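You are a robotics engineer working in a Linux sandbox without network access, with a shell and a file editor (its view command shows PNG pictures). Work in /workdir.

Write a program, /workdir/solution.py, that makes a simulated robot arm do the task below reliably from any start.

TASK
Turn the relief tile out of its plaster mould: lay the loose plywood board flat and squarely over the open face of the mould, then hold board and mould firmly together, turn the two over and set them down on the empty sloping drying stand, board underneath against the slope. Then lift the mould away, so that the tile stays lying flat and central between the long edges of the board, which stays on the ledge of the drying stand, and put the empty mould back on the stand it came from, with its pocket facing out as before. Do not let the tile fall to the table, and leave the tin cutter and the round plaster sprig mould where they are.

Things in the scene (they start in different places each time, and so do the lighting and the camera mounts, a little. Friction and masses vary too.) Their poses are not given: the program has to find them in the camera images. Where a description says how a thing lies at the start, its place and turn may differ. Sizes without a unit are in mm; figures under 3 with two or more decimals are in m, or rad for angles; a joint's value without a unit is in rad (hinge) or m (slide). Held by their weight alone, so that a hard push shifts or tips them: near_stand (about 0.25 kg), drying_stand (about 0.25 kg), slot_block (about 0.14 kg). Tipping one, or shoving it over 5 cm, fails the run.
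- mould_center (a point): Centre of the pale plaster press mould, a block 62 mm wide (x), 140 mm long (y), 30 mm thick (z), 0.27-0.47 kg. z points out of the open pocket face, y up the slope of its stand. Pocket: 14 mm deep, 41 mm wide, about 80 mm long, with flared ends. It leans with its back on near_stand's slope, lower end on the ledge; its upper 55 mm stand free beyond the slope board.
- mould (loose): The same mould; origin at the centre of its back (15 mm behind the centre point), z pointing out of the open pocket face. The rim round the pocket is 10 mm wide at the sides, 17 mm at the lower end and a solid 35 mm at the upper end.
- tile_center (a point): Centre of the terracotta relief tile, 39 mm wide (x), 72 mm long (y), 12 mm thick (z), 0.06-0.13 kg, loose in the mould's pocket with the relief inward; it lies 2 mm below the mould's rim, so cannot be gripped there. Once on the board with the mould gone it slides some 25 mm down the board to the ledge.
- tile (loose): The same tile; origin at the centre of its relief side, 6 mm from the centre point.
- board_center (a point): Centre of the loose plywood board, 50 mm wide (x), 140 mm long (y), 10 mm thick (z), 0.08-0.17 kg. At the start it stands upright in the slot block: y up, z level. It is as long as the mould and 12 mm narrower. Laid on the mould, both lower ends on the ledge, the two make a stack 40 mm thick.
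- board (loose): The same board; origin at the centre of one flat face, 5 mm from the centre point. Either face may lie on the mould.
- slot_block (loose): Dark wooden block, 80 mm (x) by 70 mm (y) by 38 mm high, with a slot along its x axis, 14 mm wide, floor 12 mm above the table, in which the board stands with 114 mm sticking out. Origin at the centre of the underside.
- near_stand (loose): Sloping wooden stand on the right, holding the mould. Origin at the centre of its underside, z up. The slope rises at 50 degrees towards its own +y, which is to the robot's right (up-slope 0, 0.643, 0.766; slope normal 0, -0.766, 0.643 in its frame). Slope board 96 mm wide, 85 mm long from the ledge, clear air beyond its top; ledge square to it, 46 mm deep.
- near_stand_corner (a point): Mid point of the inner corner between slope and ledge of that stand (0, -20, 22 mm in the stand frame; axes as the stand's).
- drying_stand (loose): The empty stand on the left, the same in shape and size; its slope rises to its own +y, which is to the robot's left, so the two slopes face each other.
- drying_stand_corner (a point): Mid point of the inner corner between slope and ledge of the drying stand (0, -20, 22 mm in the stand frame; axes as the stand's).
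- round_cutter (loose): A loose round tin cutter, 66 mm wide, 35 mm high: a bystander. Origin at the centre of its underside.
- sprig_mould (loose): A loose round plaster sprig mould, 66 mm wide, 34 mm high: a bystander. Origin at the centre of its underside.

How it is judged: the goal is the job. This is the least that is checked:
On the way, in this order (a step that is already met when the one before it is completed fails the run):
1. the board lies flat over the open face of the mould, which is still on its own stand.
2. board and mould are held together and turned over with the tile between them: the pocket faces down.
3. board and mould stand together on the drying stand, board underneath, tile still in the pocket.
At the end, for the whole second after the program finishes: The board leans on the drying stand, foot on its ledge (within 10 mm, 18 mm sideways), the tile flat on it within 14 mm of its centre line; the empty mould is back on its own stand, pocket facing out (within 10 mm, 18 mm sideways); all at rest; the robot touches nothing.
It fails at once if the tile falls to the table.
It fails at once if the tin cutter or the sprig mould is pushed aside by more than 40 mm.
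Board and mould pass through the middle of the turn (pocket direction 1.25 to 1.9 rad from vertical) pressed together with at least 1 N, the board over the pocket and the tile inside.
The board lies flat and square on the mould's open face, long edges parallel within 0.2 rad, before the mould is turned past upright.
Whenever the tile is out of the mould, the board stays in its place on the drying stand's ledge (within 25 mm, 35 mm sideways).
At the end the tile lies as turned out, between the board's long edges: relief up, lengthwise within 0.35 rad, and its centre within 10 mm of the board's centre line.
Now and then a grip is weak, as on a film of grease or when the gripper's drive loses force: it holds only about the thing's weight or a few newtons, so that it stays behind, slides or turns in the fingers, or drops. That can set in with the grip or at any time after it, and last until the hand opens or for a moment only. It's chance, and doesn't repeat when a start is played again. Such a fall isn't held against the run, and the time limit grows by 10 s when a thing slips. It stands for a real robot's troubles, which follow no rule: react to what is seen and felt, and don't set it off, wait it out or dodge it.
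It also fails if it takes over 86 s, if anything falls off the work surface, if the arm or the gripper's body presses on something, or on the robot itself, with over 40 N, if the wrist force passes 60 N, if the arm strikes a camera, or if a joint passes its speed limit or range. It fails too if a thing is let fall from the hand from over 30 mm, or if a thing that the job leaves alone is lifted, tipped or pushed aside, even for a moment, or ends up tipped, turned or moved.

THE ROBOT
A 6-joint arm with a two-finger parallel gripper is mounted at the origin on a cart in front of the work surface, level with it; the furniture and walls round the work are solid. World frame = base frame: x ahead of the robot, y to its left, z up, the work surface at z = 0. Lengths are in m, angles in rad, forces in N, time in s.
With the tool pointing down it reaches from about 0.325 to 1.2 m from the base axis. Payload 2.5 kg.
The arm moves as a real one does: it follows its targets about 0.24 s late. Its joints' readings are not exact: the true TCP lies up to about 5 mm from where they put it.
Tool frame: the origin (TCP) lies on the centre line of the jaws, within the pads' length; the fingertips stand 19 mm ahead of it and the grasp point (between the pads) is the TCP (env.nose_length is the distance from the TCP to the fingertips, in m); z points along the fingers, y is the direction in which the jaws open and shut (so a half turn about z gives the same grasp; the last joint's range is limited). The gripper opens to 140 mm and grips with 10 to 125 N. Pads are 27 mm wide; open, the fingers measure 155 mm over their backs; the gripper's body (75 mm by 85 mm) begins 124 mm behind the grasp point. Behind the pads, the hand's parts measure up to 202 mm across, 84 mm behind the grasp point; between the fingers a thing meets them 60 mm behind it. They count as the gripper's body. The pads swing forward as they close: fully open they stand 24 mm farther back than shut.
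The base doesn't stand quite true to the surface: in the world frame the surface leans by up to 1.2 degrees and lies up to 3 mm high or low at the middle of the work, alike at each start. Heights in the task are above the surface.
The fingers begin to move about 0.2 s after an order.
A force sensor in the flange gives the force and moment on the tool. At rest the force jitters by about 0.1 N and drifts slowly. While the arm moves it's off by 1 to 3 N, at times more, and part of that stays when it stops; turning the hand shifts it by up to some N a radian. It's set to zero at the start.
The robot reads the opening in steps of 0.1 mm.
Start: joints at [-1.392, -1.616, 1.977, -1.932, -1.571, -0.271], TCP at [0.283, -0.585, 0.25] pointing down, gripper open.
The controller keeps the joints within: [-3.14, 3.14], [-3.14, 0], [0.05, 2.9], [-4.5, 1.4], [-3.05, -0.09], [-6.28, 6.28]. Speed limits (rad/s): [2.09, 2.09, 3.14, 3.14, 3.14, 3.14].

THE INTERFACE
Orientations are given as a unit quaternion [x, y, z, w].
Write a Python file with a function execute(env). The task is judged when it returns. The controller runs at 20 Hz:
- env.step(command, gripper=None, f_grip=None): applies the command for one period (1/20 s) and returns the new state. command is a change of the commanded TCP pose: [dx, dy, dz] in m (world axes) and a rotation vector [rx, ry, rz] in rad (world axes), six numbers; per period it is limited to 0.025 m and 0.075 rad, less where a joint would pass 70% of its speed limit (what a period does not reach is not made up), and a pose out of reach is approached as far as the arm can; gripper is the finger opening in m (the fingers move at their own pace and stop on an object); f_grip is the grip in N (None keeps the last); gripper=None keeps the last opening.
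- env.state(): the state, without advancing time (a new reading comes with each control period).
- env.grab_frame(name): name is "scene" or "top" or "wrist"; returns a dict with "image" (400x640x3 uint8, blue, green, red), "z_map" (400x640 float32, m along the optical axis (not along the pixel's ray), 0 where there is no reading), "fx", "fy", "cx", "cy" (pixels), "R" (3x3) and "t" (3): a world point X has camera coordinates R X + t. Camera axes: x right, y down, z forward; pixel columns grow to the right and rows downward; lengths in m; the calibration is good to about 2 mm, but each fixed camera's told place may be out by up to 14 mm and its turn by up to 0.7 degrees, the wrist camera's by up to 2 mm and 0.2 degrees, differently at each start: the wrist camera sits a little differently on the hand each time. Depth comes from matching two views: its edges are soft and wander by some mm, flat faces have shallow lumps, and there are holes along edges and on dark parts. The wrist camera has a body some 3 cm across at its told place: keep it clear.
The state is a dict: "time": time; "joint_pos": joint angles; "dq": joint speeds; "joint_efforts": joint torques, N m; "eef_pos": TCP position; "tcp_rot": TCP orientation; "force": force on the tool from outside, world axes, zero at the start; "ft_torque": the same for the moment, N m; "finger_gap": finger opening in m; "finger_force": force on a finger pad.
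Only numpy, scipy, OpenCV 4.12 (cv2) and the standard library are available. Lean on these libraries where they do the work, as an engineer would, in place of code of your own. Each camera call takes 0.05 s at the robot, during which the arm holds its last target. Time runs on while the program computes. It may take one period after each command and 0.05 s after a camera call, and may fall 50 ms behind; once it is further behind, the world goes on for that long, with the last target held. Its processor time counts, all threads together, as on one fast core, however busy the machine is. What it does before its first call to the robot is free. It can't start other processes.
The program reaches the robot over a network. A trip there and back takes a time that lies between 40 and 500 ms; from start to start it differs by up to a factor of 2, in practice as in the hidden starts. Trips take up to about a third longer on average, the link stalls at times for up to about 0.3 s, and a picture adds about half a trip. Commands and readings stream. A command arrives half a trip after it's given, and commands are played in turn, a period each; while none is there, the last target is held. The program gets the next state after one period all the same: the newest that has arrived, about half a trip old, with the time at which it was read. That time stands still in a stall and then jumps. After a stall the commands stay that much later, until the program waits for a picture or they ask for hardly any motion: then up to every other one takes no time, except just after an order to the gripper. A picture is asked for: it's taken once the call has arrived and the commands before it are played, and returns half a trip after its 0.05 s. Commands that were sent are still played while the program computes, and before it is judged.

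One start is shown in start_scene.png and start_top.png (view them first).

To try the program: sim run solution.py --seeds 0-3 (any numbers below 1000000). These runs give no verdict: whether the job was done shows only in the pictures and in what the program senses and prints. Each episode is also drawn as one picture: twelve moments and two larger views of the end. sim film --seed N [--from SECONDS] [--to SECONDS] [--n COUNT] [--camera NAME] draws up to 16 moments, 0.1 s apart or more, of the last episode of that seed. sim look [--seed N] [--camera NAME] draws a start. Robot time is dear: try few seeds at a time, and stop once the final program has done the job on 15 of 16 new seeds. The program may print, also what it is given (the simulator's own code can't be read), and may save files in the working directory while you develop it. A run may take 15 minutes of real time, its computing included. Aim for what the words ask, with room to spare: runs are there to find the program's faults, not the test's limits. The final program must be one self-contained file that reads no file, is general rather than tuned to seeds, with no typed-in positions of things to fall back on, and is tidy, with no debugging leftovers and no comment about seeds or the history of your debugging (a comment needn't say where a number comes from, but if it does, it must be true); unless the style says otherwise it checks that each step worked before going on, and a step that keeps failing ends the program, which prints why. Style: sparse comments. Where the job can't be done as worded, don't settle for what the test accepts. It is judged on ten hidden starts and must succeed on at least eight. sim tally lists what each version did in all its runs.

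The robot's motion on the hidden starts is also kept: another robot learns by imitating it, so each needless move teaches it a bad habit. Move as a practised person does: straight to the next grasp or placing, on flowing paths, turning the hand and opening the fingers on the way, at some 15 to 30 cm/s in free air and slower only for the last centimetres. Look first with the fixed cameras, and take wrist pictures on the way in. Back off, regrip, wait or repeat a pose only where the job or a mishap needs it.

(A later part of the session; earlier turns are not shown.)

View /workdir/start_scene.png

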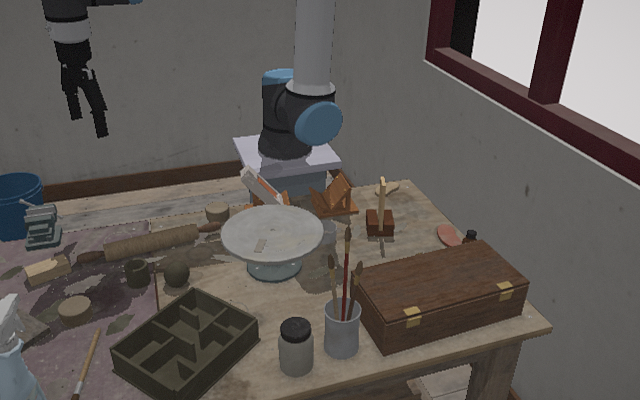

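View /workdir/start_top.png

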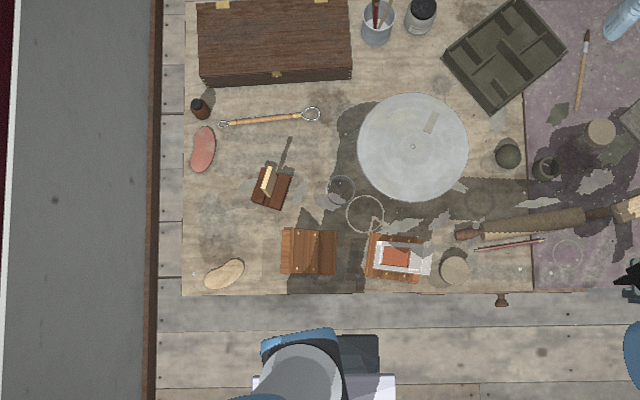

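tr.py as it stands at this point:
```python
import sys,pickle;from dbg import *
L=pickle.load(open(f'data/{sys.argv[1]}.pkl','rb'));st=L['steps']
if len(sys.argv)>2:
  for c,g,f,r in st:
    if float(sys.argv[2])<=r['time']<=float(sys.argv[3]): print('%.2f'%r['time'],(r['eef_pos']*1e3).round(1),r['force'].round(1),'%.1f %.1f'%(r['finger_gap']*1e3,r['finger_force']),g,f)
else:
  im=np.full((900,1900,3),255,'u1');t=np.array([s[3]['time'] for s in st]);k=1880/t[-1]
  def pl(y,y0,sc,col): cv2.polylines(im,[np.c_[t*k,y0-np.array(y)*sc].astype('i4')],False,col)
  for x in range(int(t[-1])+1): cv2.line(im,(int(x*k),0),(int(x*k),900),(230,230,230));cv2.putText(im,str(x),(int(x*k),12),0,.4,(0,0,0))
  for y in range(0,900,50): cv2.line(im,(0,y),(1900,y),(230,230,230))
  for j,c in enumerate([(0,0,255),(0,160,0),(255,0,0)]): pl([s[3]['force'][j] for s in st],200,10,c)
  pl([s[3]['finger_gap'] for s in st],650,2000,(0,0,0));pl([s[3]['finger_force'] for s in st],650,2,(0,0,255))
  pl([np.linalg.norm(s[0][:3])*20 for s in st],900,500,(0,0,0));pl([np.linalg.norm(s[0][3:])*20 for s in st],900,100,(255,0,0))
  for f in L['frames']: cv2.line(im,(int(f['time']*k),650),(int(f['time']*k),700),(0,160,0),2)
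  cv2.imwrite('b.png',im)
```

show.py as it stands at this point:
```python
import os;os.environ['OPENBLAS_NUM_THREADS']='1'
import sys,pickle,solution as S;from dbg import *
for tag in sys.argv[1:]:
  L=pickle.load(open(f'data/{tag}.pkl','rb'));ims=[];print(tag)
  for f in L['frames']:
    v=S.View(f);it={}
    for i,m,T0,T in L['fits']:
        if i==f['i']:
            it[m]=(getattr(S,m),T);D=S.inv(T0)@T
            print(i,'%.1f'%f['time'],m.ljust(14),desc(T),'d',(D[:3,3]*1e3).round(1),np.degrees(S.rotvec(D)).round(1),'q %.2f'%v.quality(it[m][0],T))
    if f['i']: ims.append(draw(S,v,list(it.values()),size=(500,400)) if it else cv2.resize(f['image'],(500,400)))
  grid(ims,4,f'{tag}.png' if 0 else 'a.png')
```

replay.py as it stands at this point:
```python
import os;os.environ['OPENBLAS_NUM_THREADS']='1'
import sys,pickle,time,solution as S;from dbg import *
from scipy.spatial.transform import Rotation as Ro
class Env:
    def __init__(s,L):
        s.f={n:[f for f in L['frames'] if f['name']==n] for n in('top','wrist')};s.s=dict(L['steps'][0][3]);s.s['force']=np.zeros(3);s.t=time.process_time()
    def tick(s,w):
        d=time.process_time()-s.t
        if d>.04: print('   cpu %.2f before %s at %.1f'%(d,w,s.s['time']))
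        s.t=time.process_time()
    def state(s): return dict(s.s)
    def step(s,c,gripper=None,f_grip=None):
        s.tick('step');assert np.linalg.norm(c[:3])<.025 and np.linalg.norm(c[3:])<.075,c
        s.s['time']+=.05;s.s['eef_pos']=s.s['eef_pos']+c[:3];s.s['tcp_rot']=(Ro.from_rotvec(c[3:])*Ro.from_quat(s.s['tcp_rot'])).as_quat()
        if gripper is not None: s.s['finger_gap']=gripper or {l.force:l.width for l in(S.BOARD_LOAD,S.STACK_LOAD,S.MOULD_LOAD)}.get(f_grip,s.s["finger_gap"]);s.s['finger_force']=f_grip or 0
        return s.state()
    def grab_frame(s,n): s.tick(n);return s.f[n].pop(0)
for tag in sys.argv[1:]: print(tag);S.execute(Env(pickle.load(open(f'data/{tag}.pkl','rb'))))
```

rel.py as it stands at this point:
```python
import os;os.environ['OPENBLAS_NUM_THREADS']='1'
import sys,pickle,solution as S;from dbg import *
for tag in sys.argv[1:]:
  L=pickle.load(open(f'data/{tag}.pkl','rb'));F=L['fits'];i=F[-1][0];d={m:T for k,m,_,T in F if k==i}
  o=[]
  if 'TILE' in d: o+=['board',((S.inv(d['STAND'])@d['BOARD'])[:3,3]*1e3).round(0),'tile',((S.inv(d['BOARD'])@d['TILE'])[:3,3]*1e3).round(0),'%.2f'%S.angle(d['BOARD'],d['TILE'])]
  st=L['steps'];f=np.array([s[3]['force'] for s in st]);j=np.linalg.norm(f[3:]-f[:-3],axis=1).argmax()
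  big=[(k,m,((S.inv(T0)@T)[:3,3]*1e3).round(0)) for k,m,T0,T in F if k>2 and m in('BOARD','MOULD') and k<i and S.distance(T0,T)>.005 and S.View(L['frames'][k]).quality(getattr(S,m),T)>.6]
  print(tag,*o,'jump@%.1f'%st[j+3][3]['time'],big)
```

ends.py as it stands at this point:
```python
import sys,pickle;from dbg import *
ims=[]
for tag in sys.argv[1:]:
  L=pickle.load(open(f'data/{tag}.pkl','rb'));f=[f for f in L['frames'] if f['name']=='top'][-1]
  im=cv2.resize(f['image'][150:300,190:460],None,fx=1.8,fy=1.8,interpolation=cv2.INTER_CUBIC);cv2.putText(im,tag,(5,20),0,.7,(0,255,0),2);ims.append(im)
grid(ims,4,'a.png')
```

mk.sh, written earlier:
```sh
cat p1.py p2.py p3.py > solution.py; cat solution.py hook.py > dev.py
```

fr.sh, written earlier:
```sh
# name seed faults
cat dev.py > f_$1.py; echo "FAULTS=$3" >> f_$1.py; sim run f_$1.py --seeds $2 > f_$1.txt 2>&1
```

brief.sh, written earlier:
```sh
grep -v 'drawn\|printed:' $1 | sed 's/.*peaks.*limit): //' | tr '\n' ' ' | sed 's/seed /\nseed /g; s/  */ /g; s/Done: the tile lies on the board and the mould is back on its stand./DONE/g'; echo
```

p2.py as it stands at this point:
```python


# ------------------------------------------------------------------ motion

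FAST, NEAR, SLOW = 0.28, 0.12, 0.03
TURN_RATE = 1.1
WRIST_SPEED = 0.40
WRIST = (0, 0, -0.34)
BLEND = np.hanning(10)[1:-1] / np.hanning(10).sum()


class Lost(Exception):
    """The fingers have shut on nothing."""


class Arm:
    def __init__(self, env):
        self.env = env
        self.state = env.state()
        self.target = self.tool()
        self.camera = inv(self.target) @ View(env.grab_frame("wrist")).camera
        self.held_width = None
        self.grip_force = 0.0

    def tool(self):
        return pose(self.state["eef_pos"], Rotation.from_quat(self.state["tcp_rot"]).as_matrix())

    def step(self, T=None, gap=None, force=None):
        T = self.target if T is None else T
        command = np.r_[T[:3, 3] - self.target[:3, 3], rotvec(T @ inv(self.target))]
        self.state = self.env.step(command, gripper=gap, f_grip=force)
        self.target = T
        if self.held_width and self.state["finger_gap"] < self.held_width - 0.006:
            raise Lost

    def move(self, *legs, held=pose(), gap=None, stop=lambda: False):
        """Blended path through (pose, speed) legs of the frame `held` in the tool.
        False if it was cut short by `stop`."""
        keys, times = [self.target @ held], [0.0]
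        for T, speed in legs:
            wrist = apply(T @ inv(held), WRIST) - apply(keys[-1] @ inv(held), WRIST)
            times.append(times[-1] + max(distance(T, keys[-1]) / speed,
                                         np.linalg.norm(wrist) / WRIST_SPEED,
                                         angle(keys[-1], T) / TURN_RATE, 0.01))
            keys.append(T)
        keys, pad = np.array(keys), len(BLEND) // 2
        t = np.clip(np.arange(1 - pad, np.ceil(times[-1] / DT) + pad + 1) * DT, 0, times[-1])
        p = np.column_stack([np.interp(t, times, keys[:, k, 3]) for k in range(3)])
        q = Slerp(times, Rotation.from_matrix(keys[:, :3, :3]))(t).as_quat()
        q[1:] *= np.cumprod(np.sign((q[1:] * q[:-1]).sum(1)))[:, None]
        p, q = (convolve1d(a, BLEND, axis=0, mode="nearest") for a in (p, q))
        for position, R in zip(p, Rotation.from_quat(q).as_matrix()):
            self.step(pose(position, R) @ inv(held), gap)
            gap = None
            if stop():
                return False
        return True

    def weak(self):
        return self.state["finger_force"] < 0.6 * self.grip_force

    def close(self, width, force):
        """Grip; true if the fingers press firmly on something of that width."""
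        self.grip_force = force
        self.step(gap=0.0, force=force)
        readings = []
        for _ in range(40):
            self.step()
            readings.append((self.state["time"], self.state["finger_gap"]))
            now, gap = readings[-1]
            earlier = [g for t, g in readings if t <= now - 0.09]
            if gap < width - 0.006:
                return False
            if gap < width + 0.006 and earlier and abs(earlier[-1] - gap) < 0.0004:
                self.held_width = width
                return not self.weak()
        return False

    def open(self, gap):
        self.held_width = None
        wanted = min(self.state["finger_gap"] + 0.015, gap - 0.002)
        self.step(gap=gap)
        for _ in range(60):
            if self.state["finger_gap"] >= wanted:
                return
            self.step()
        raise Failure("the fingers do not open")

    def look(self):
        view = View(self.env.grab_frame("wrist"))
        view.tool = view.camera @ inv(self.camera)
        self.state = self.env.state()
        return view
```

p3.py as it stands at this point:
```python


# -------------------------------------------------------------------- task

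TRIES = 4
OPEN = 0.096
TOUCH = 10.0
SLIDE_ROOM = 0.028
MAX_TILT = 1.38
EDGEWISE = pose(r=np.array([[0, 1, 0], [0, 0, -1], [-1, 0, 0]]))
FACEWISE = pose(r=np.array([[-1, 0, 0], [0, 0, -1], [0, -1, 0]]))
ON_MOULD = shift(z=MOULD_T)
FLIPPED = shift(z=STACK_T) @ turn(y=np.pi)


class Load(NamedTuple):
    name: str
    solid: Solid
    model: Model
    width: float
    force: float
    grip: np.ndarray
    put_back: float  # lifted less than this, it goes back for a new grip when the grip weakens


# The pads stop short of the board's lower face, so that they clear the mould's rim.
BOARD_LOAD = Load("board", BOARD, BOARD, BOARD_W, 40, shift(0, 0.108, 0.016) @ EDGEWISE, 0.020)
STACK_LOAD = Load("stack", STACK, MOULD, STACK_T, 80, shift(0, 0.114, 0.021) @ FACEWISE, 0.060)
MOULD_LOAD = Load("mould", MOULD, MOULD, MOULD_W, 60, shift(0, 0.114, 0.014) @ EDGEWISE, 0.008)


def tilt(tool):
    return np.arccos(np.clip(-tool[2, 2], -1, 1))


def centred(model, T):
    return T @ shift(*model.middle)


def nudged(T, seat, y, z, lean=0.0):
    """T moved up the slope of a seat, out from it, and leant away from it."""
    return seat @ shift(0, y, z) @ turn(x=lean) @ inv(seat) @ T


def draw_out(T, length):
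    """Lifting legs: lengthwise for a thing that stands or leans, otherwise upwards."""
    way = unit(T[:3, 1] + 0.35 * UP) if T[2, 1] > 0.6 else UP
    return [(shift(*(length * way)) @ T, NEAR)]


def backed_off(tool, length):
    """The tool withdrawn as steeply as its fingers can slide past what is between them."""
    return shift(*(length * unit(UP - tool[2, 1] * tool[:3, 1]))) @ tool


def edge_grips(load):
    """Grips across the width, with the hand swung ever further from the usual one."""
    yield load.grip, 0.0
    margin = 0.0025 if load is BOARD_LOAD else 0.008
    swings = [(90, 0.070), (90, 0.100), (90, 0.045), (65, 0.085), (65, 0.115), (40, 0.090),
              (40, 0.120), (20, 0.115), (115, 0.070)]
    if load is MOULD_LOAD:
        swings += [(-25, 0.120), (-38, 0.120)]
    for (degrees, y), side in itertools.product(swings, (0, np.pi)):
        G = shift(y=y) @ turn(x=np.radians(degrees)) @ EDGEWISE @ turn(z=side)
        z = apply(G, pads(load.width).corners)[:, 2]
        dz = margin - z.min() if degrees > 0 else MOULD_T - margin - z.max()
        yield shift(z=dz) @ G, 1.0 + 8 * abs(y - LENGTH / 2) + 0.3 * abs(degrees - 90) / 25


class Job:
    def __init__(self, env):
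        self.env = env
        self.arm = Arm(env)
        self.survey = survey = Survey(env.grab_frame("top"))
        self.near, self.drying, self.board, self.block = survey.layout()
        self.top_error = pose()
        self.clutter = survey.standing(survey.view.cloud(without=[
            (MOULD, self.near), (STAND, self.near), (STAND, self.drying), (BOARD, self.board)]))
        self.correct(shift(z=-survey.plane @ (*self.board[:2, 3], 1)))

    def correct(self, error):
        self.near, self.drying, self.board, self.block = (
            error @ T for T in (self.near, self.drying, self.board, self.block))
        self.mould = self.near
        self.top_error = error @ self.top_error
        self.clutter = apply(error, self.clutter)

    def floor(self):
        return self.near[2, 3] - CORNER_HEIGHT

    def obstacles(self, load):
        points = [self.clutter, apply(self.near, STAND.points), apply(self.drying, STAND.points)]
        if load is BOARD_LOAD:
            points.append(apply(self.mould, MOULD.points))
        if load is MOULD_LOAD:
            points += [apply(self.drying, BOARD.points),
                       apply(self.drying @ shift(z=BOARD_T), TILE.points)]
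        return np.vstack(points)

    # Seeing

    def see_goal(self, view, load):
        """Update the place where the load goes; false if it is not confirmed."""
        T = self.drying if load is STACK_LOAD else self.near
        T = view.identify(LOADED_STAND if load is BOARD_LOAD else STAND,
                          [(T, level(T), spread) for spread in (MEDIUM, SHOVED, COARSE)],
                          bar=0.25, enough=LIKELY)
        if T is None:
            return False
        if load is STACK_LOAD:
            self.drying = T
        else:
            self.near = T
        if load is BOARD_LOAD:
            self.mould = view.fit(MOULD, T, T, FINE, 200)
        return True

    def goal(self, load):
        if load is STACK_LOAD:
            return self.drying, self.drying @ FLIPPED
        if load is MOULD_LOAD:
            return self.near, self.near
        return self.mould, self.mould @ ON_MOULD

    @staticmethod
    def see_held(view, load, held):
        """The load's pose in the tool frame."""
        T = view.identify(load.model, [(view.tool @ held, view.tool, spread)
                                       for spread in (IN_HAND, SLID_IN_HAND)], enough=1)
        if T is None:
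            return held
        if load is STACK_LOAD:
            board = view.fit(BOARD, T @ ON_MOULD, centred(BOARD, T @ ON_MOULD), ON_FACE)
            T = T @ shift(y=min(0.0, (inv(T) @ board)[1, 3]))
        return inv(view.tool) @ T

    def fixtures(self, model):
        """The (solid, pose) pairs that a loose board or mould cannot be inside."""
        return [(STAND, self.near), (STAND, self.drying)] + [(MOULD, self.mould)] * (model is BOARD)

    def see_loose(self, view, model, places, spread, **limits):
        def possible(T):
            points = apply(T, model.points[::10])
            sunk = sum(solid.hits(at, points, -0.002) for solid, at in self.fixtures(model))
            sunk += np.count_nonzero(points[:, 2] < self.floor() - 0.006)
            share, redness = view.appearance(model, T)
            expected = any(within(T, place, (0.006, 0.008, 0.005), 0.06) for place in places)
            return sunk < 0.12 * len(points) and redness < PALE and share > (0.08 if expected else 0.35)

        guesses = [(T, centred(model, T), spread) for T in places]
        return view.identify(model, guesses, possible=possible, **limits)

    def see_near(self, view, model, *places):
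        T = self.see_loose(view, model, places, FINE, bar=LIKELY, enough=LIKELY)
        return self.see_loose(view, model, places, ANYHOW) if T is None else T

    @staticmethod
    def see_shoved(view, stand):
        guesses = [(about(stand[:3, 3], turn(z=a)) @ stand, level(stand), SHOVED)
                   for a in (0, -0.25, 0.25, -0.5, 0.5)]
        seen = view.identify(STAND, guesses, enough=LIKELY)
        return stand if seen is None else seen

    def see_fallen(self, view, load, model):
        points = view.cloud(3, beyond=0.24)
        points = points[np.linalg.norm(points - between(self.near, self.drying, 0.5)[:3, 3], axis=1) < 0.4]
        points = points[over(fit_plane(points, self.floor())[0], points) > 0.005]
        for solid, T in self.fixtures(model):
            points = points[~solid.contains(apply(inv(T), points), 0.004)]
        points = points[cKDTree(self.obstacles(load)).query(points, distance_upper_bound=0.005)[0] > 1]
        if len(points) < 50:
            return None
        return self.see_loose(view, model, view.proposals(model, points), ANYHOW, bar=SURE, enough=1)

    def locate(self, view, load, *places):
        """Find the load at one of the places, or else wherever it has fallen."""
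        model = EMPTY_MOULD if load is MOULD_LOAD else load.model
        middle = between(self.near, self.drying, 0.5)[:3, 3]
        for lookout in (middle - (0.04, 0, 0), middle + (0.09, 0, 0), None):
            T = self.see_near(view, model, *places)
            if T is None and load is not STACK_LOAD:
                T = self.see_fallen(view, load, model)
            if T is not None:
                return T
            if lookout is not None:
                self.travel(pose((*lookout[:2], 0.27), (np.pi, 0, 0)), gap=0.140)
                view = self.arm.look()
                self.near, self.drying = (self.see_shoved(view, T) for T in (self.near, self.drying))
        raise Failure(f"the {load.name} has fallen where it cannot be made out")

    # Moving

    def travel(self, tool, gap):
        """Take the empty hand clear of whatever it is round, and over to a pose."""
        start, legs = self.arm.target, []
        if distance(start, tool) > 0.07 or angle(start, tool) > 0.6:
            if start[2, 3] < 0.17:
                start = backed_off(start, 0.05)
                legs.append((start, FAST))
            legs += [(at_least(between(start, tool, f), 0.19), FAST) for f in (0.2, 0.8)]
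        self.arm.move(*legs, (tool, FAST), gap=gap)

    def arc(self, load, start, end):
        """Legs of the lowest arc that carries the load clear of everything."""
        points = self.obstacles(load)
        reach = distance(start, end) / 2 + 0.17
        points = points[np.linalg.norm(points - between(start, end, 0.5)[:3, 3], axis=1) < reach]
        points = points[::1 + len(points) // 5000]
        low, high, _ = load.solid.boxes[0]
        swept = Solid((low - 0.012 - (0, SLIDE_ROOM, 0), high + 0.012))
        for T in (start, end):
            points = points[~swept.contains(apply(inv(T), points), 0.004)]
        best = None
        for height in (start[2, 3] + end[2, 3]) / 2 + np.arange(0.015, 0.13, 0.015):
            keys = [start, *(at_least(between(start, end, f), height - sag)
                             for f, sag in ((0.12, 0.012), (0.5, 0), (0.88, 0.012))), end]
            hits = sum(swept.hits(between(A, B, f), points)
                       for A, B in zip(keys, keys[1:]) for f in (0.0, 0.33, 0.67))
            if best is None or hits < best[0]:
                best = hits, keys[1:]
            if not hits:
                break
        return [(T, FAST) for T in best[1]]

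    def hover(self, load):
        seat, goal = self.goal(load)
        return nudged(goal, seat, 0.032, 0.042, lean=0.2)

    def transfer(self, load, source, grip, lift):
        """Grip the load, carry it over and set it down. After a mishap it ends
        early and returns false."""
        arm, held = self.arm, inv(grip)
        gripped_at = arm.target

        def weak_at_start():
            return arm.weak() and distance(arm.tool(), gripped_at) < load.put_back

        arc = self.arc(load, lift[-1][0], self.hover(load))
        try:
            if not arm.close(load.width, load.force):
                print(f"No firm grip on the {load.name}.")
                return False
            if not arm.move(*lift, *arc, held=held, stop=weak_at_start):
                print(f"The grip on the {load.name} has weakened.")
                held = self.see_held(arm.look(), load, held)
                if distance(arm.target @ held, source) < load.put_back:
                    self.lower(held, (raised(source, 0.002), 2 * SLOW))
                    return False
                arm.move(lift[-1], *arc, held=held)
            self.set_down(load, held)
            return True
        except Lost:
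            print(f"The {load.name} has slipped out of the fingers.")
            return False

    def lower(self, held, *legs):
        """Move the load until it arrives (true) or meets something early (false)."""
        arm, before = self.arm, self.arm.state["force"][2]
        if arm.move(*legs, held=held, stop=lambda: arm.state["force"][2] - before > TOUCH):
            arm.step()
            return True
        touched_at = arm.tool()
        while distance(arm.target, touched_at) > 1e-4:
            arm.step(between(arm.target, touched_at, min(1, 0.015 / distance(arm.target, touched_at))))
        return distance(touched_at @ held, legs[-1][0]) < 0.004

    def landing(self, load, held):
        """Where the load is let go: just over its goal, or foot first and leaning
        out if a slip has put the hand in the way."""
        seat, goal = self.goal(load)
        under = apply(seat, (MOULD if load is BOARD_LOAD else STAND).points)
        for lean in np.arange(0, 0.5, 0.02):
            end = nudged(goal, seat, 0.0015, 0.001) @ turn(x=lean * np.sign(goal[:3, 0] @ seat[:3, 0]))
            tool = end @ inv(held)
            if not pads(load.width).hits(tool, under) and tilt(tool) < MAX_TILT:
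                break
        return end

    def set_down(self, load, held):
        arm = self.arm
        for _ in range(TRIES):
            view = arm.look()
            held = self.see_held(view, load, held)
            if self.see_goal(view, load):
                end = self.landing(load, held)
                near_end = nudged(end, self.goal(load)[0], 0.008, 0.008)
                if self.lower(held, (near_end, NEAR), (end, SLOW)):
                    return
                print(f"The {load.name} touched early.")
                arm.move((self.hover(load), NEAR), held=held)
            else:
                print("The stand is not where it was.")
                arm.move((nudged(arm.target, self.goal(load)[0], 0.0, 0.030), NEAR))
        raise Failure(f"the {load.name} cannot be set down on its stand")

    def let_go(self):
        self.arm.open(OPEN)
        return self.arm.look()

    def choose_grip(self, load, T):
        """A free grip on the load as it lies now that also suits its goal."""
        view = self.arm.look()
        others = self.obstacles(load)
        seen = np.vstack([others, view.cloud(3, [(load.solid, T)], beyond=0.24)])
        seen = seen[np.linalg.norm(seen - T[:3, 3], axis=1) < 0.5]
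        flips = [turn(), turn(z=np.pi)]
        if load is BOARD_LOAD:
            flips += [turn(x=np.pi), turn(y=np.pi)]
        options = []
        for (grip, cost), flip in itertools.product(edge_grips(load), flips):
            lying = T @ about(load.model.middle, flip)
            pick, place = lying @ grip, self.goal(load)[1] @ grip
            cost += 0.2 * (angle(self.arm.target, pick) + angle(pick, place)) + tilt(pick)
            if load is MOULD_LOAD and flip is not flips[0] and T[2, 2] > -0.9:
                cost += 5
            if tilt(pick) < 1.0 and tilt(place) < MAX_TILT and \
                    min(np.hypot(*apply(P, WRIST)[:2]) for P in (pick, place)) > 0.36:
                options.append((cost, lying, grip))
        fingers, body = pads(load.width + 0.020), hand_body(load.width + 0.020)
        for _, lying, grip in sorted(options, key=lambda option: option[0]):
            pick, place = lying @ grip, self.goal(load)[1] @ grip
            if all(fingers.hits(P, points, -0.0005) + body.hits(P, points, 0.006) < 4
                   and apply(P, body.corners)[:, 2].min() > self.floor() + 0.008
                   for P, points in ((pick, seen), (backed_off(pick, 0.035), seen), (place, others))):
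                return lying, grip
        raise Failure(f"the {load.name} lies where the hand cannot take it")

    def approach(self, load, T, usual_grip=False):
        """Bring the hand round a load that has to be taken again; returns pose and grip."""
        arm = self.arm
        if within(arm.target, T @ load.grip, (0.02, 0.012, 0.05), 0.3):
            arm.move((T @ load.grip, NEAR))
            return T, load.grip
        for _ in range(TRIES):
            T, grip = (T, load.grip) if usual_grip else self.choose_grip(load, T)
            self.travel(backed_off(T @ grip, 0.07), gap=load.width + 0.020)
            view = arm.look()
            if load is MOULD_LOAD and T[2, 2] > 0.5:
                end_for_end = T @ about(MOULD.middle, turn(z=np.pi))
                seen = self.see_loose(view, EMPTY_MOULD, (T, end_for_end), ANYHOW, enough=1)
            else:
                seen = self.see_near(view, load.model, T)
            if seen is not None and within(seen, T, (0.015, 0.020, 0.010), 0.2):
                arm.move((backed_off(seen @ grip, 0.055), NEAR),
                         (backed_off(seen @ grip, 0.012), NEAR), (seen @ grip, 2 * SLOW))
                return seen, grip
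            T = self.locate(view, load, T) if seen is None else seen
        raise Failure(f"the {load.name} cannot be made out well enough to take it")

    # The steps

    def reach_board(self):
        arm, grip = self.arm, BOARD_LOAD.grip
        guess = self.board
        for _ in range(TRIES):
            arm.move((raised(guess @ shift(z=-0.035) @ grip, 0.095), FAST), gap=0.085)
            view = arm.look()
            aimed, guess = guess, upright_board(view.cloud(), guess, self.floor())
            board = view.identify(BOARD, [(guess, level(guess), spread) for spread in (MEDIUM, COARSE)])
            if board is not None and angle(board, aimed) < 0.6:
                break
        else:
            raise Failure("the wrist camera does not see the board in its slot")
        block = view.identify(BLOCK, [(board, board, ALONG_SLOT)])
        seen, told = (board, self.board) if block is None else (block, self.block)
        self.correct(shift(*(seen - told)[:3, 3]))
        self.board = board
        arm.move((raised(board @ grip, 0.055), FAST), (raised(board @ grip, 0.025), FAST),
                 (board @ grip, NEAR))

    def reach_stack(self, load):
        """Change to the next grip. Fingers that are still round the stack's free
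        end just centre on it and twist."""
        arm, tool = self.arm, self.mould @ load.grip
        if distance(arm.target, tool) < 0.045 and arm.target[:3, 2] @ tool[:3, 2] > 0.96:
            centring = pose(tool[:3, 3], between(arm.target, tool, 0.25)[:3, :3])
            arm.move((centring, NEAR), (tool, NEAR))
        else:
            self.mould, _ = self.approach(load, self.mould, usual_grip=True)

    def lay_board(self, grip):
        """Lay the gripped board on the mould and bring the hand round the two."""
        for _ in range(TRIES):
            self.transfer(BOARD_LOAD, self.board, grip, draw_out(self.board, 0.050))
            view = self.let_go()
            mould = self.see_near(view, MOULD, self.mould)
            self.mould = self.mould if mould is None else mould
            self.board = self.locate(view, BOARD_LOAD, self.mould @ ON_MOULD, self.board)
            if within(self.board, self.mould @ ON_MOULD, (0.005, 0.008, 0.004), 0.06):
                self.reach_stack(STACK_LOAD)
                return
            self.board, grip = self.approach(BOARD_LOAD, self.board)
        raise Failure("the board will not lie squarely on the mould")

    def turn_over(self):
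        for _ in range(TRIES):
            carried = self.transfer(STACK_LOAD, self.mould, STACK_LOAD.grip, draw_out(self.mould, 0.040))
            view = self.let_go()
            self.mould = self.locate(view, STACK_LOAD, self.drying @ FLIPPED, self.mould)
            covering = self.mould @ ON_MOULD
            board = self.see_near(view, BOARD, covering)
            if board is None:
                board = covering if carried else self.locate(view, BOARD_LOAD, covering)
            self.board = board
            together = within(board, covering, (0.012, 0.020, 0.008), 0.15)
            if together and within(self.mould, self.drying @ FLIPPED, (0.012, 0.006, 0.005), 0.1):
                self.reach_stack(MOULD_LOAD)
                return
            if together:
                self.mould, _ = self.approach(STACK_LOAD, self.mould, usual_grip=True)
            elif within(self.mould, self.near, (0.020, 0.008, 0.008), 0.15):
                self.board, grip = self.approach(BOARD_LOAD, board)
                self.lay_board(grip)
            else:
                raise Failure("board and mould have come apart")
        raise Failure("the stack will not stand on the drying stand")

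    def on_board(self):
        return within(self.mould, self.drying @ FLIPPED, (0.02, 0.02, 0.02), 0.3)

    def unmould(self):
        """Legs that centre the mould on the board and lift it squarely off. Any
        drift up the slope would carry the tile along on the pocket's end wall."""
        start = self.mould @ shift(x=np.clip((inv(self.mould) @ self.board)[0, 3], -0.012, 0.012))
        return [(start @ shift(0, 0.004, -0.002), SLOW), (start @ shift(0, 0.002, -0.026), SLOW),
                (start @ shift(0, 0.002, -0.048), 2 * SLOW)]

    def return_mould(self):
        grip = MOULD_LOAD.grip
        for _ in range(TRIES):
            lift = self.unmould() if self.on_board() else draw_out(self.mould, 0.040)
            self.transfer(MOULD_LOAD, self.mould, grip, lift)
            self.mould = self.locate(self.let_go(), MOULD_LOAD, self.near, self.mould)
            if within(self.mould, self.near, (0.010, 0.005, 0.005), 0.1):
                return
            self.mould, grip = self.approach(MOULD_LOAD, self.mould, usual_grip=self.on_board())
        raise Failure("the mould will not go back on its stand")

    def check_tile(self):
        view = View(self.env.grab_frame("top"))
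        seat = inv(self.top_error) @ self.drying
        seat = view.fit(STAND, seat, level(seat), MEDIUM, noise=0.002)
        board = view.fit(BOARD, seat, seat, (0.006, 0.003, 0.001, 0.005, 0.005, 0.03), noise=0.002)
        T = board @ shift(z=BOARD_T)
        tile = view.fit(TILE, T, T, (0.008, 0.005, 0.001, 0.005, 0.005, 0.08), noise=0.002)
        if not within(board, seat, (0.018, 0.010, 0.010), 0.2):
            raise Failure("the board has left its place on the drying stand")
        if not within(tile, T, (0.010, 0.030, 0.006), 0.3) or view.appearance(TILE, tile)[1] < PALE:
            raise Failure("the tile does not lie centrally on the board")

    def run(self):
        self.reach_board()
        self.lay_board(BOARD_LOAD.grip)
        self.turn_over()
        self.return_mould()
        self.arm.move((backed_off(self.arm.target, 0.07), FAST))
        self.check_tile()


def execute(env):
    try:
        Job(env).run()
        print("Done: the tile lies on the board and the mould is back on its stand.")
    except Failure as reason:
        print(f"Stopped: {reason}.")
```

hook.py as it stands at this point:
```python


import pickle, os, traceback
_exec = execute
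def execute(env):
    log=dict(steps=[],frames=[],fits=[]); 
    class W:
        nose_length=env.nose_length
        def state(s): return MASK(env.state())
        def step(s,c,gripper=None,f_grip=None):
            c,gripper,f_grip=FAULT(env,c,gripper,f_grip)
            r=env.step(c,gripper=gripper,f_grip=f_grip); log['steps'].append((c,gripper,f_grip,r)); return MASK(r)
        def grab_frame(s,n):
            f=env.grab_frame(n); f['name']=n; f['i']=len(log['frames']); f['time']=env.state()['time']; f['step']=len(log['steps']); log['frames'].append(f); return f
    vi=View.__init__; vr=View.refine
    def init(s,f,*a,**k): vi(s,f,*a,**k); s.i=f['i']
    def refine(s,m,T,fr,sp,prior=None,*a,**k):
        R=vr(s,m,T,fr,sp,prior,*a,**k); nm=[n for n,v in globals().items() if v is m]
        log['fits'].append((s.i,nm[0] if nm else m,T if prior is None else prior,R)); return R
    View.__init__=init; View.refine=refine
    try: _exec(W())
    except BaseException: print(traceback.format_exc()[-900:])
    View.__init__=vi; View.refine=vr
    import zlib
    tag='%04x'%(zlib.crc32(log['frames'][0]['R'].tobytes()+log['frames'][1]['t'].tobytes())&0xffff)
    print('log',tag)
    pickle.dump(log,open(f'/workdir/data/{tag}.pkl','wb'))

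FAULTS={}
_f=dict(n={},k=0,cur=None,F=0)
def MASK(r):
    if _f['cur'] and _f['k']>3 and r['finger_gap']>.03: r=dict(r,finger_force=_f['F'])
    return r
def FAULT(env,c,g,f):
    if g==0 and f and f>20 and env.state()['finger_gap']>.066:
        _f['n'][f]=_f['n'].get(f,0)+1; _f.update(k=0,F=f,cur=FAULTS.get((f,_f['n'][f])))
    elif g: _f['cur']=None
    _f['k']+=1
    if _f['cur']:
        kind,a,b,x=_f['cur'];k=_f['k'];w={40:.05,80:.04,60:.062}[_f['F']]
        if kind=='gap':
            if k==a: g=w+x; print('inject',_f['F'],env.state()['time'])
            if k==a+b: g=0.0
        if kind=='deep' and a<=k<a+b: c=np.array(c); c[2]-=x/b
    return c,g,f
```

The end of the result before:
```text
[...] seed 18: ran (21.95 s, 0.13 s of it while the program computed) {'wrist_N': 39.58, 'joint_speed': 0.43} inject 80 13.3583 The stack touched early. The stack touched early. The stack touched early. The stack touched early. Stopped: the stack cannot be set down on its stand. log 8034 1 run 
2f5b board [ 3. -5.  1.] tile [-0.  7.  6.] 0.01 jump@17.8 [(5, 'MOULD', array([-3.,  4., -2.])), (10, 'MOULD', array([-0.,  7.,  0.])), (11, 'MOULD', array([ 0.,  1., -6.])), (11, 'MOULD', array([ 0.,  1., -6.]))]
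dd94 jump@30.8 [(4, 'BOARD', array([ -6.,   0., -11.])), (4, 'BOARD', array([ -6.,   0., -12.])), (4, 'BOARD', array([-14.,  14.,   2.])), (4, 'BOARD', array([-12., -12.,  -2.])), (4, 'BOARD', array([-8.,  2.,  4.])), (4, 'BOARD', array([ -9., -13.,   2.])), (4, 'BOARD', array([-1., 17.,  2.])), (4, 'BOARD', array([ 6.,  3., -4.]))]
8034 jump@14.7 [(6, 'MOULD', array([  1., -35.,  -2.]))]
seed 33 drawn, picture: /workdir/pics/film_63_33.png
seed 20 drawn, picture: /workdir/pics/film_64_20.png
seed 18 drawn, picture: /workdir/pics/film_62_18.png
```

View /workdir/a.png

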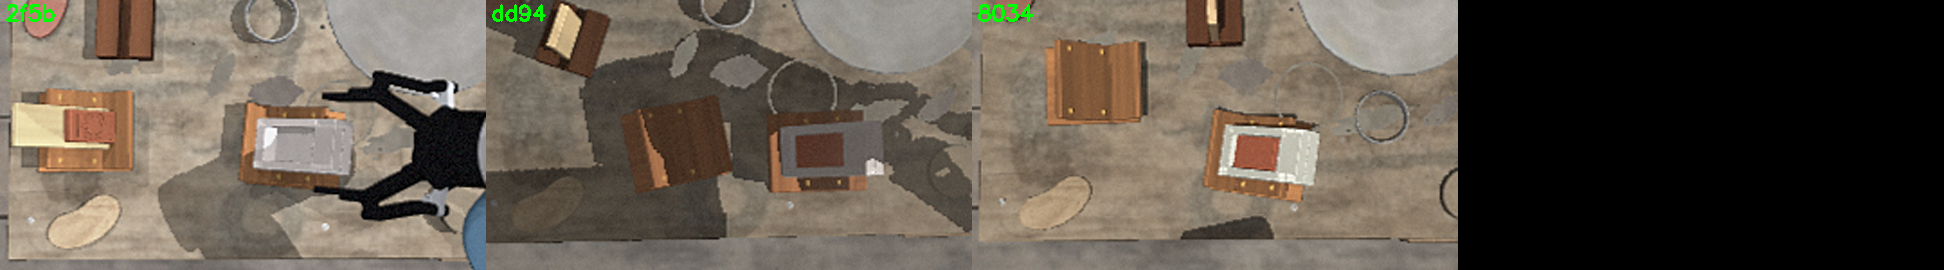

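```bash
cd /workdir; python3 tr.py dd94 29.7 31; python3 show.py 8034 | tail -24; python3 tr.py 8034
```

View /workdir/a.png

View /workdir/b.png

```text
29.87 [ 431.  -124.9  178.4] [ 2.8 -1.6 -0.2] 60.6 61.1 0.065 None
29.92 [ 431.  -125.3  178. ] [ 2.5 -1.6 -0.1] 60.6 61.1 None None
29.96 [ 431.  -125.6  177.8] [ 2.7 -1.5 -0.3] 60.6 61.1 None None
30.02 [ 430.9 -125.8  177.6] [ 2.7 -1.4  0.4] 60.6 61.1 None None
30.06 [ 430.9 -126.   177.4] [ 2.2 -1.3  0.3] 60.6 61.1 None None
30.11 [ 431.  -126.4  176.8] [ 2.9 -0.8  3.2] 63.8 0.0 None None
30.13 [ 431.  -126.7  176.4] [ 2.4 -0.7  3. ] 64.7 0.5 0.0 None
30.13 [ 431.  -126.7  176.4] [ 2.4 -0.7  3. ] 64.7 0.5 None None
30.13 [ 431.  -126.7  176.4] [ 2.4 -0.7  3. ] 64.7 0.5 None None
30.32 [ 431.  -132.4  167.7] [ 2.9 -1.8  2.3] 65.0 0.0 None None
30.37 [ 431.  -133.9  165.3] [ 3.2 -2.4  3.2] 65.0 0.0 None None
30.41 [ 430.9 -134.9  163.7] [ 2.8 -2.1  3.1] 65.0 0.0 None None
30.47 [ 431.  -136.4  161.5] [ 3.1 -0.6  3.7] 65.0 0.0 None None
30.52 [ 431.  -138.2  158.5] [ 3.2 -1.4  4.2] 65.0 0.0 None None
30.57 [ 431.1 -140.6  154.6] [ 2.4 -1.3  3.5] 62.7 0.0 None None
30.62 [ 431.1 -143.4  149.9] [ 1.9 -0.6  3.5] 51.0 0.0 None None
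30.67 [ 431.  -146.1  145.1] [ 3.1 -2.5  3.3] 38.5 0.0 0.096 None
30.72 [ 431.2 -148.7  141.4] [ 3.3 -1.5 21.4] 26.5 7.3 None None
30.77 [ 431.3 -151.1  137. ] [ 1.6 -2.4 34.6] 13.9 16.5 None None
2 3.6 BOARD          [ 603.5   11.5   13.6 -177.6   90.2   -0.2] d [-1.6  2.6  1.2] [ 0.2 -2.1 -0.2] q 0.89
2 3.6 BLOCK          [ 612.6   11.8   14.1 -178.5   90.2   -0.2] d [-9.1  0.5 -0.1] [-0. -1. -0.] q 0.66
3 6.7 BOARD          [454.   20.9  84.5 171.8  63.4   0.1] d [ 0.2 -0.2  1.1] [-0.4 -0.1 -0. ] q 0.91
3 6.7 BOARD          [454.   20.8  84.5 171.6  63.4   0.1] d [ 0.1 -0.2  1.1] [-0.4 -0.4 -0.1] q 0.91
3 6.7 LOADED_STAND   [434.2 -13.8  21.1 170.7  50.1  -0.2] d [3.4 0.6 1.8] [ 0.2 -0.1 -0.3] q 0.79
3 6.7 MOULD          [434.4 -13.3  21.  170.7  50.   -0.3] d [-0.2 -0.5  0.4] [-0.2  0.1 -0.1] q 0.90
4 8.4 MOULD          [434.9 -12.8  21.3 170.8  50.   -0.3] d [-0.4 -0.1  0.6] [-0.   0.1  0. ] q 0.83
4 8.4 BOARD          [437.9   9.3  40.2 170.7  49.9  -0.4] d [ 0.5  0.1 -0.7] [-0.  0. -0.] q 0.71
5 13.9 MOULD          [ 526.1   96.2   95.4 -178.   117.     0.3] d [ 0.8 -0.9  0.5] [ 0.  -0.   0.3] q 0.91
5 13.9 MOULD          [ 526.    96.2   95.4 -178.   117.1    0.4] d [ 1.  -0.9  0.5] [ 0.  -0.   0.4] q 0.91
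5 13.9 BOARD          [ 524.8  122.6   82.  -177.9  117.1    0.1] d [ 0.3  0.1 -0.4] [ 0.1 -0.  -0.2] q 0.83
5 13.9 STAND          [528.4 145.8  23.8   1.3  50.    0.5] d [0.2 1.  1.4] [ 0.  -1.1 -0.4] q 0.56
6 15.1 MOULD          [ 528.5   99.6   92.1 -177.9  119.5   -1.4] d [ 0.3  0.4 -0.9] [ 0.2 -0.  -1.3] q 0.12
6 15.1 MOULD          [ 528.2   81.3   62.  -178.4  120.1   -0.5] d [  1.1 -34.8  -2.1] [ 0.8 -0.1 -0.3] q 0.72
6 15.1 BOARD          [ 528.2  119.2   70.5 -178.4  120.    -0.6] d [-1.1 26.4 -1.4] [-0.1  0.  -0.1] q 0.43
6 15.1 STAND          [528.9 120.3  23.7   0.6  50.3   0.7] d [ -0.1 -16.5  19.5] [ 0.3 -0.7 -0.2] q 0.65
7 16.9 MOULD          [ 528.4   74.4   88.2 -179.4  120.1   -0.7] d [-0.1 -0.3 -0.8] [ 0.2 -0.  -0.1] q 0.67
7 16.9 MOULD          [ 528.2   73.9   88.6 -179.4  120.5   -0.7] d [-0.  -0.2 -1.6] [ 0.6 -0.  -0. ] q 0.70
7 16.9 BOARD          [ 528.8  112.    97.5 -179.4  120.4   -0.7] d [-1.  27.  -1.6] [-0.1 -0.   0. ] q 0.41
7 16.9 STAND          [530.3 121.1  23.5   0.6  50.4   0.9] d [ 1.4  0.3 -0.7] [ 0.2 -0.1  0.2] q 0.63
8 18.8 MOULD          [ 529.3   75.4   88.1 -179.5  119.9   -0.8] d [ 0.  -0.  -0.5] [ 0.2 -0.   0. ] q 0.68
8 18.8 MOULD          [ 529.4   74.8   88.6 -179.5  120.3   -0.9] d [-0.   0.1 -1.3] [ 0.6 -0.  -0. ] q 0.73
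8 18.8 BOARD          [ 531.2  113.    97.9 -179.2  120.1   -1.4] d [-2.3 27.3 -1.7] [-0.2  0.  -0.6] q 0.37
8 18.8 STAND          [529.8 122.8  23.4   0.4  50.6   1.2] d [-0.5  1.  -1.4] [ 0.2 -0.3  0. ] q 0.65
```

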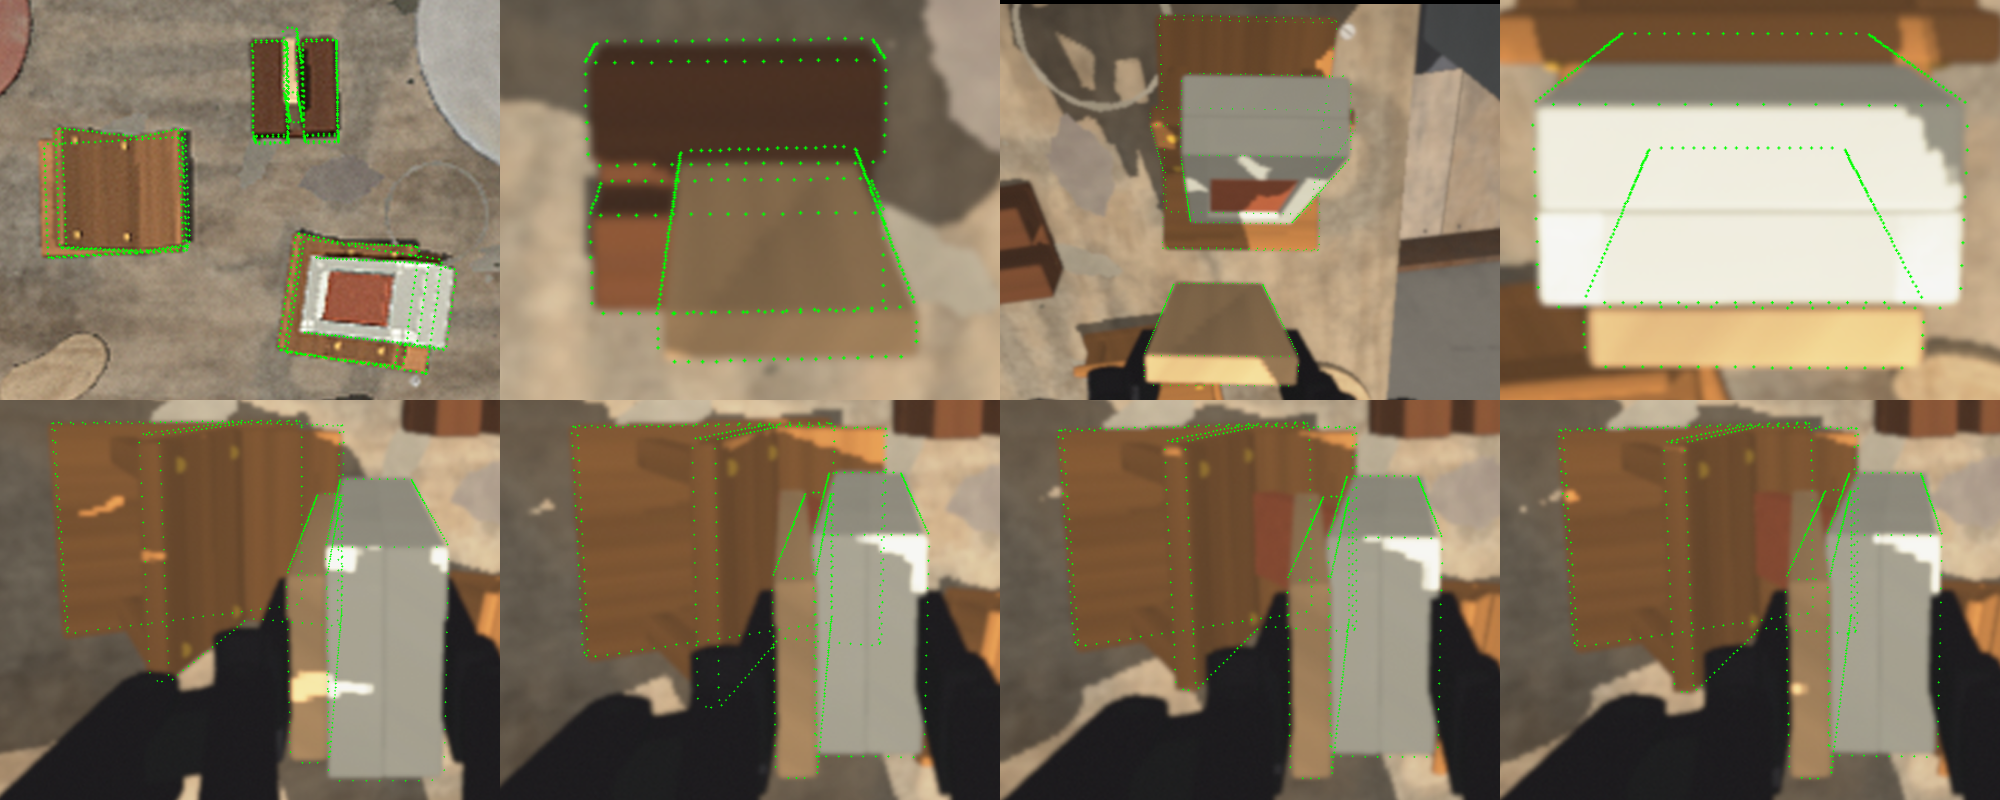

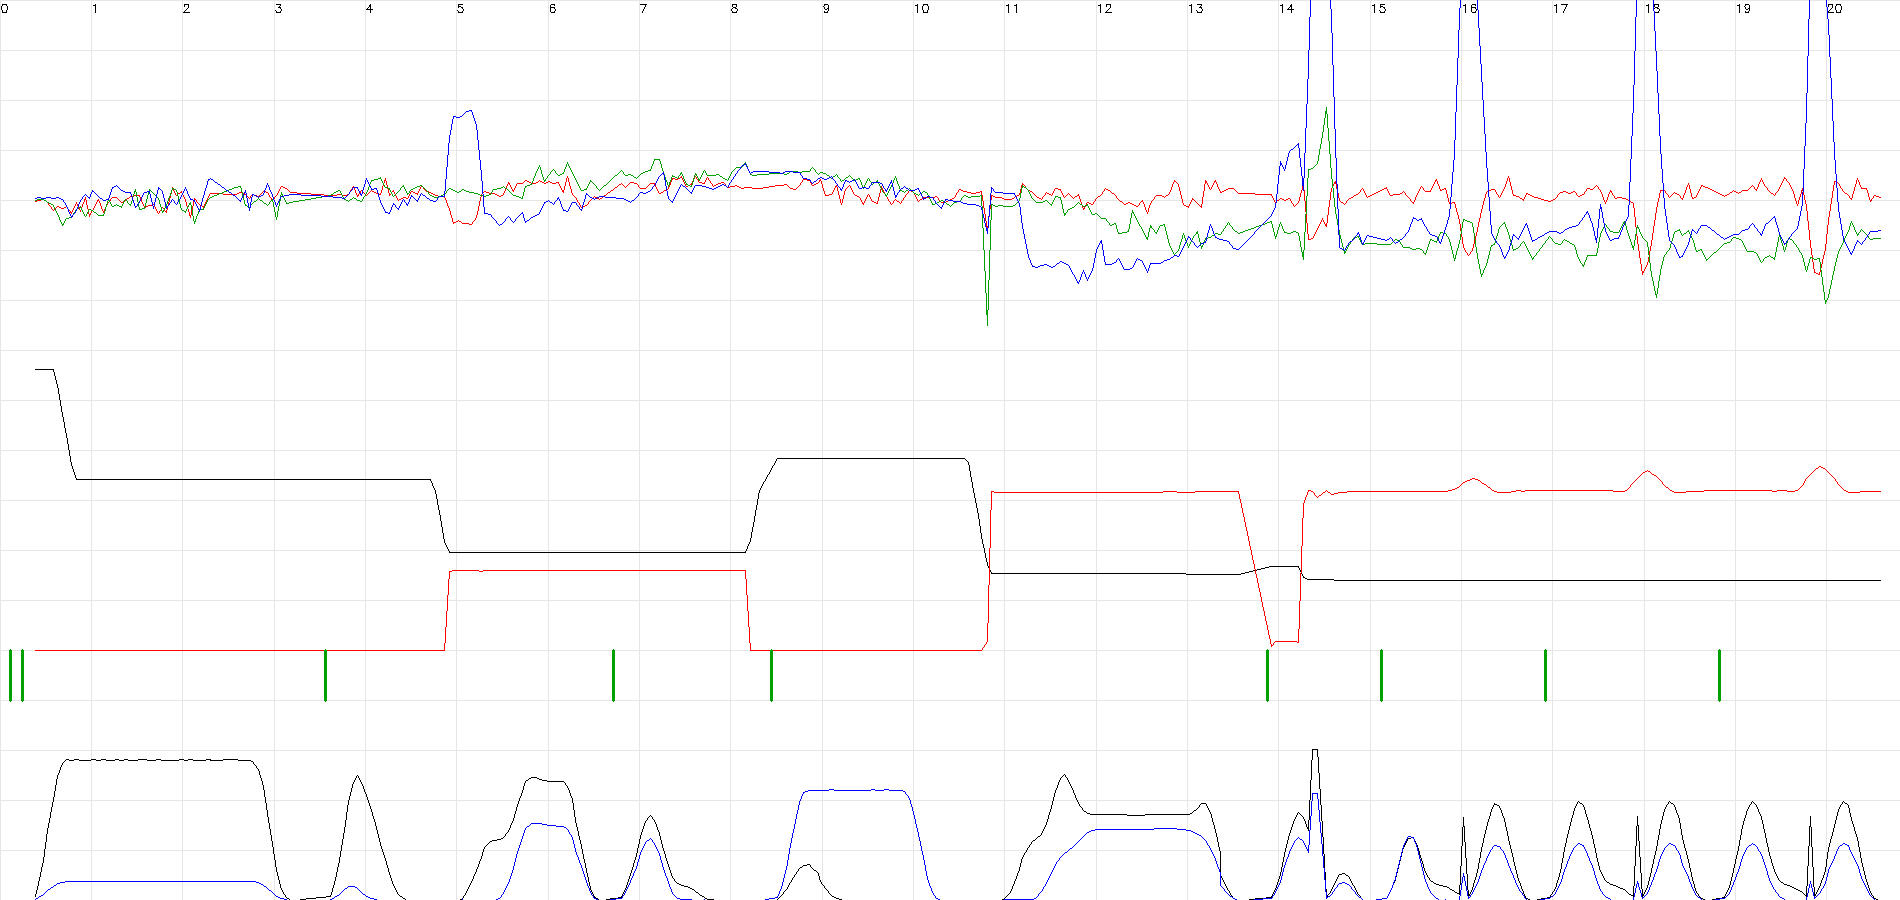

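```bash
cd /workdir; python3 - <<'E'
def rep(s,a,b):
    assert a in s,a
    return s.replace(a,b)
s=open('p2.py').read()
s=rep(s,'''    def weak(self):''','''    def halt(self, rise=0.0):
        """Take back the part of a descent that the arm has not followed yet."""
        here = raised(self.tool(), rise)
        while (left := max(distance(self.target, here) / 0.018, angle(self.target, here) / 0.06)) > 1:
            self.step(between(self.target, here, 1 / left))
        self.step(here)

    def weak(self):''')
s=rep(s,'''            raise Lost''','''            self.held_width = None
            raise Lost''')
open('p2.py','w').write(s)
s=open('p3.py').read()
s=rep(s,'''            print(f"The {load.name} has slipped out of the fingers.")
''','''            if arm.target[2, 3] < arm.tool()[2, 3] - 0.002:
                arm.halt(rise=0.015)
            print(f"The {load.name} has slipped out of the fingers.")
''')
a=s.index("    def lower(");b=s.index("    def landing(")
s=s[:a]+'''    def lower(self, held, *legs):
        """Move the load until it arrives (true), or meets something early or the
        grip gives way (false)."""
        arm = self.arm
        before, firm = arm.state["force"][2], not arm.weak()

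        def trouble():
            return arm.state["force"][2] - before > TOUCH or (firm and arm.weak())

        if arm.move(*legs, held=held, stop=trouble):
            arm.step()
            return True
        arm.halt()
        return distance(arm.target @ held, legs[-1][0]) < 0.004

'''+s[b:]
a=s.index("    def set_down(");b=s.index("    def let_go(")
s=s[:a]+'''    def set_down(self, load, held):
        arm, hovering = self.arm, True
        for _ in range(TRIES):
            view = arm.look()
            held = self.see_held(view, load, held)
            if hovering and not self.see_goal(view, load):
                print("The stand is not where it was.")
                arm.move((nudged(arm.target, self.goal(load)[0], 0.0, 0.030), NEAR))
                continue
            end = self.landing(load, held)
            legs = [(end, SLOW)]
            if distance(arm.target @ held, end) > 0.012:
                legs.insert(0, (nudged(end, self.goal(load)[0], 0.008, 0.008), NEAR))
            firm = not arm.weak()
            if self.lower(held, *legs):
                return
            hovering = not (firm and arm.weak())
            if hovering:
                print(f"The {load.name} touched early.")
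                arm.move((self.hover(load), NEAR), held=held)
            else:
                print(f"The grip on the {load.name} has weakened on the way down.")
        raise Failure(f"the {load.name} cannot be set down on its stand")

'''+s[b:]
open('p3.py','w').write(s)
s=open('hook.py').read()
s=rep(s,"if _f['cur'] and _f['k']>3","if _f['cur'] and _f['cur'][0]!='felt' and _f['k']>3").replace("if kind=='gap':","if kind in('gap','felt'):")
open('hook.py','w').write(s)
E
sh mk.sh;  python3 replay.py 6aaf 2>&1| grep -v cpu
sh fr.sh a 20 "{(60,1):('gap',78,2,.003)}" &
sh fr.sh b 19 "{(40,1):('felt',46,2,.0003),(80,1):('felt',66,2,.0002),(60,1):('felt',80,1,.0002)}" &
wait; cat f_[ab].txt > out.txt; sh brief.sh out.txt;  T=$(grep -o 'log ....' out.txt | cut -c5-); python3 rel.py $T; python3 ends.py $T; grep drawn out.txt
```

View /workdir/a.png

```text
6aaf
Done: the tile lies on the board and the mould is back on its stand.

seed 20: ran (25.73 s, 0.19 s of it while the program computed) {'wrist_N': 18.54, 'joint_speed': 0.44} inject 60 22.275 The mould has slipped out of the fingers. DONE log dd94 1 run 
seed 19: ran (29.77 s, 0.13 s of it while the program computed) {'wrist_N': 25.61, 'joint_speed': 0.43} inject 40 6.9833 The board touched early. inject 80 16.0167 The stack touched early. inject 60 24.675 The mould touched early. DONE log a478 1 run 
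dd94 board [ 3. -2.  3.] tile [-1.  4. 10.] 0.00 jump@23.0 []
a478 board [ 3. -2.  1.] tile [-1.  4. 10.] 0.01 jump@8.4 [(4, 'BOARD', array([ -0., -12.,  -4.])), (4, 'BOARD', array([ -0., -13.,  -4.])), (7, 'MOULD', array([ 0., -6., -0.])), (7, 'MOULD', array([ 0., -7., -0.])), (7, 'BOARD', array([-1.,  6., -0.]))]
seed 20 drawn, picture: /workdir/pics/film_66_20.png
seed 19 drawn, picture: /workdir/pics/film_65_19.png
```

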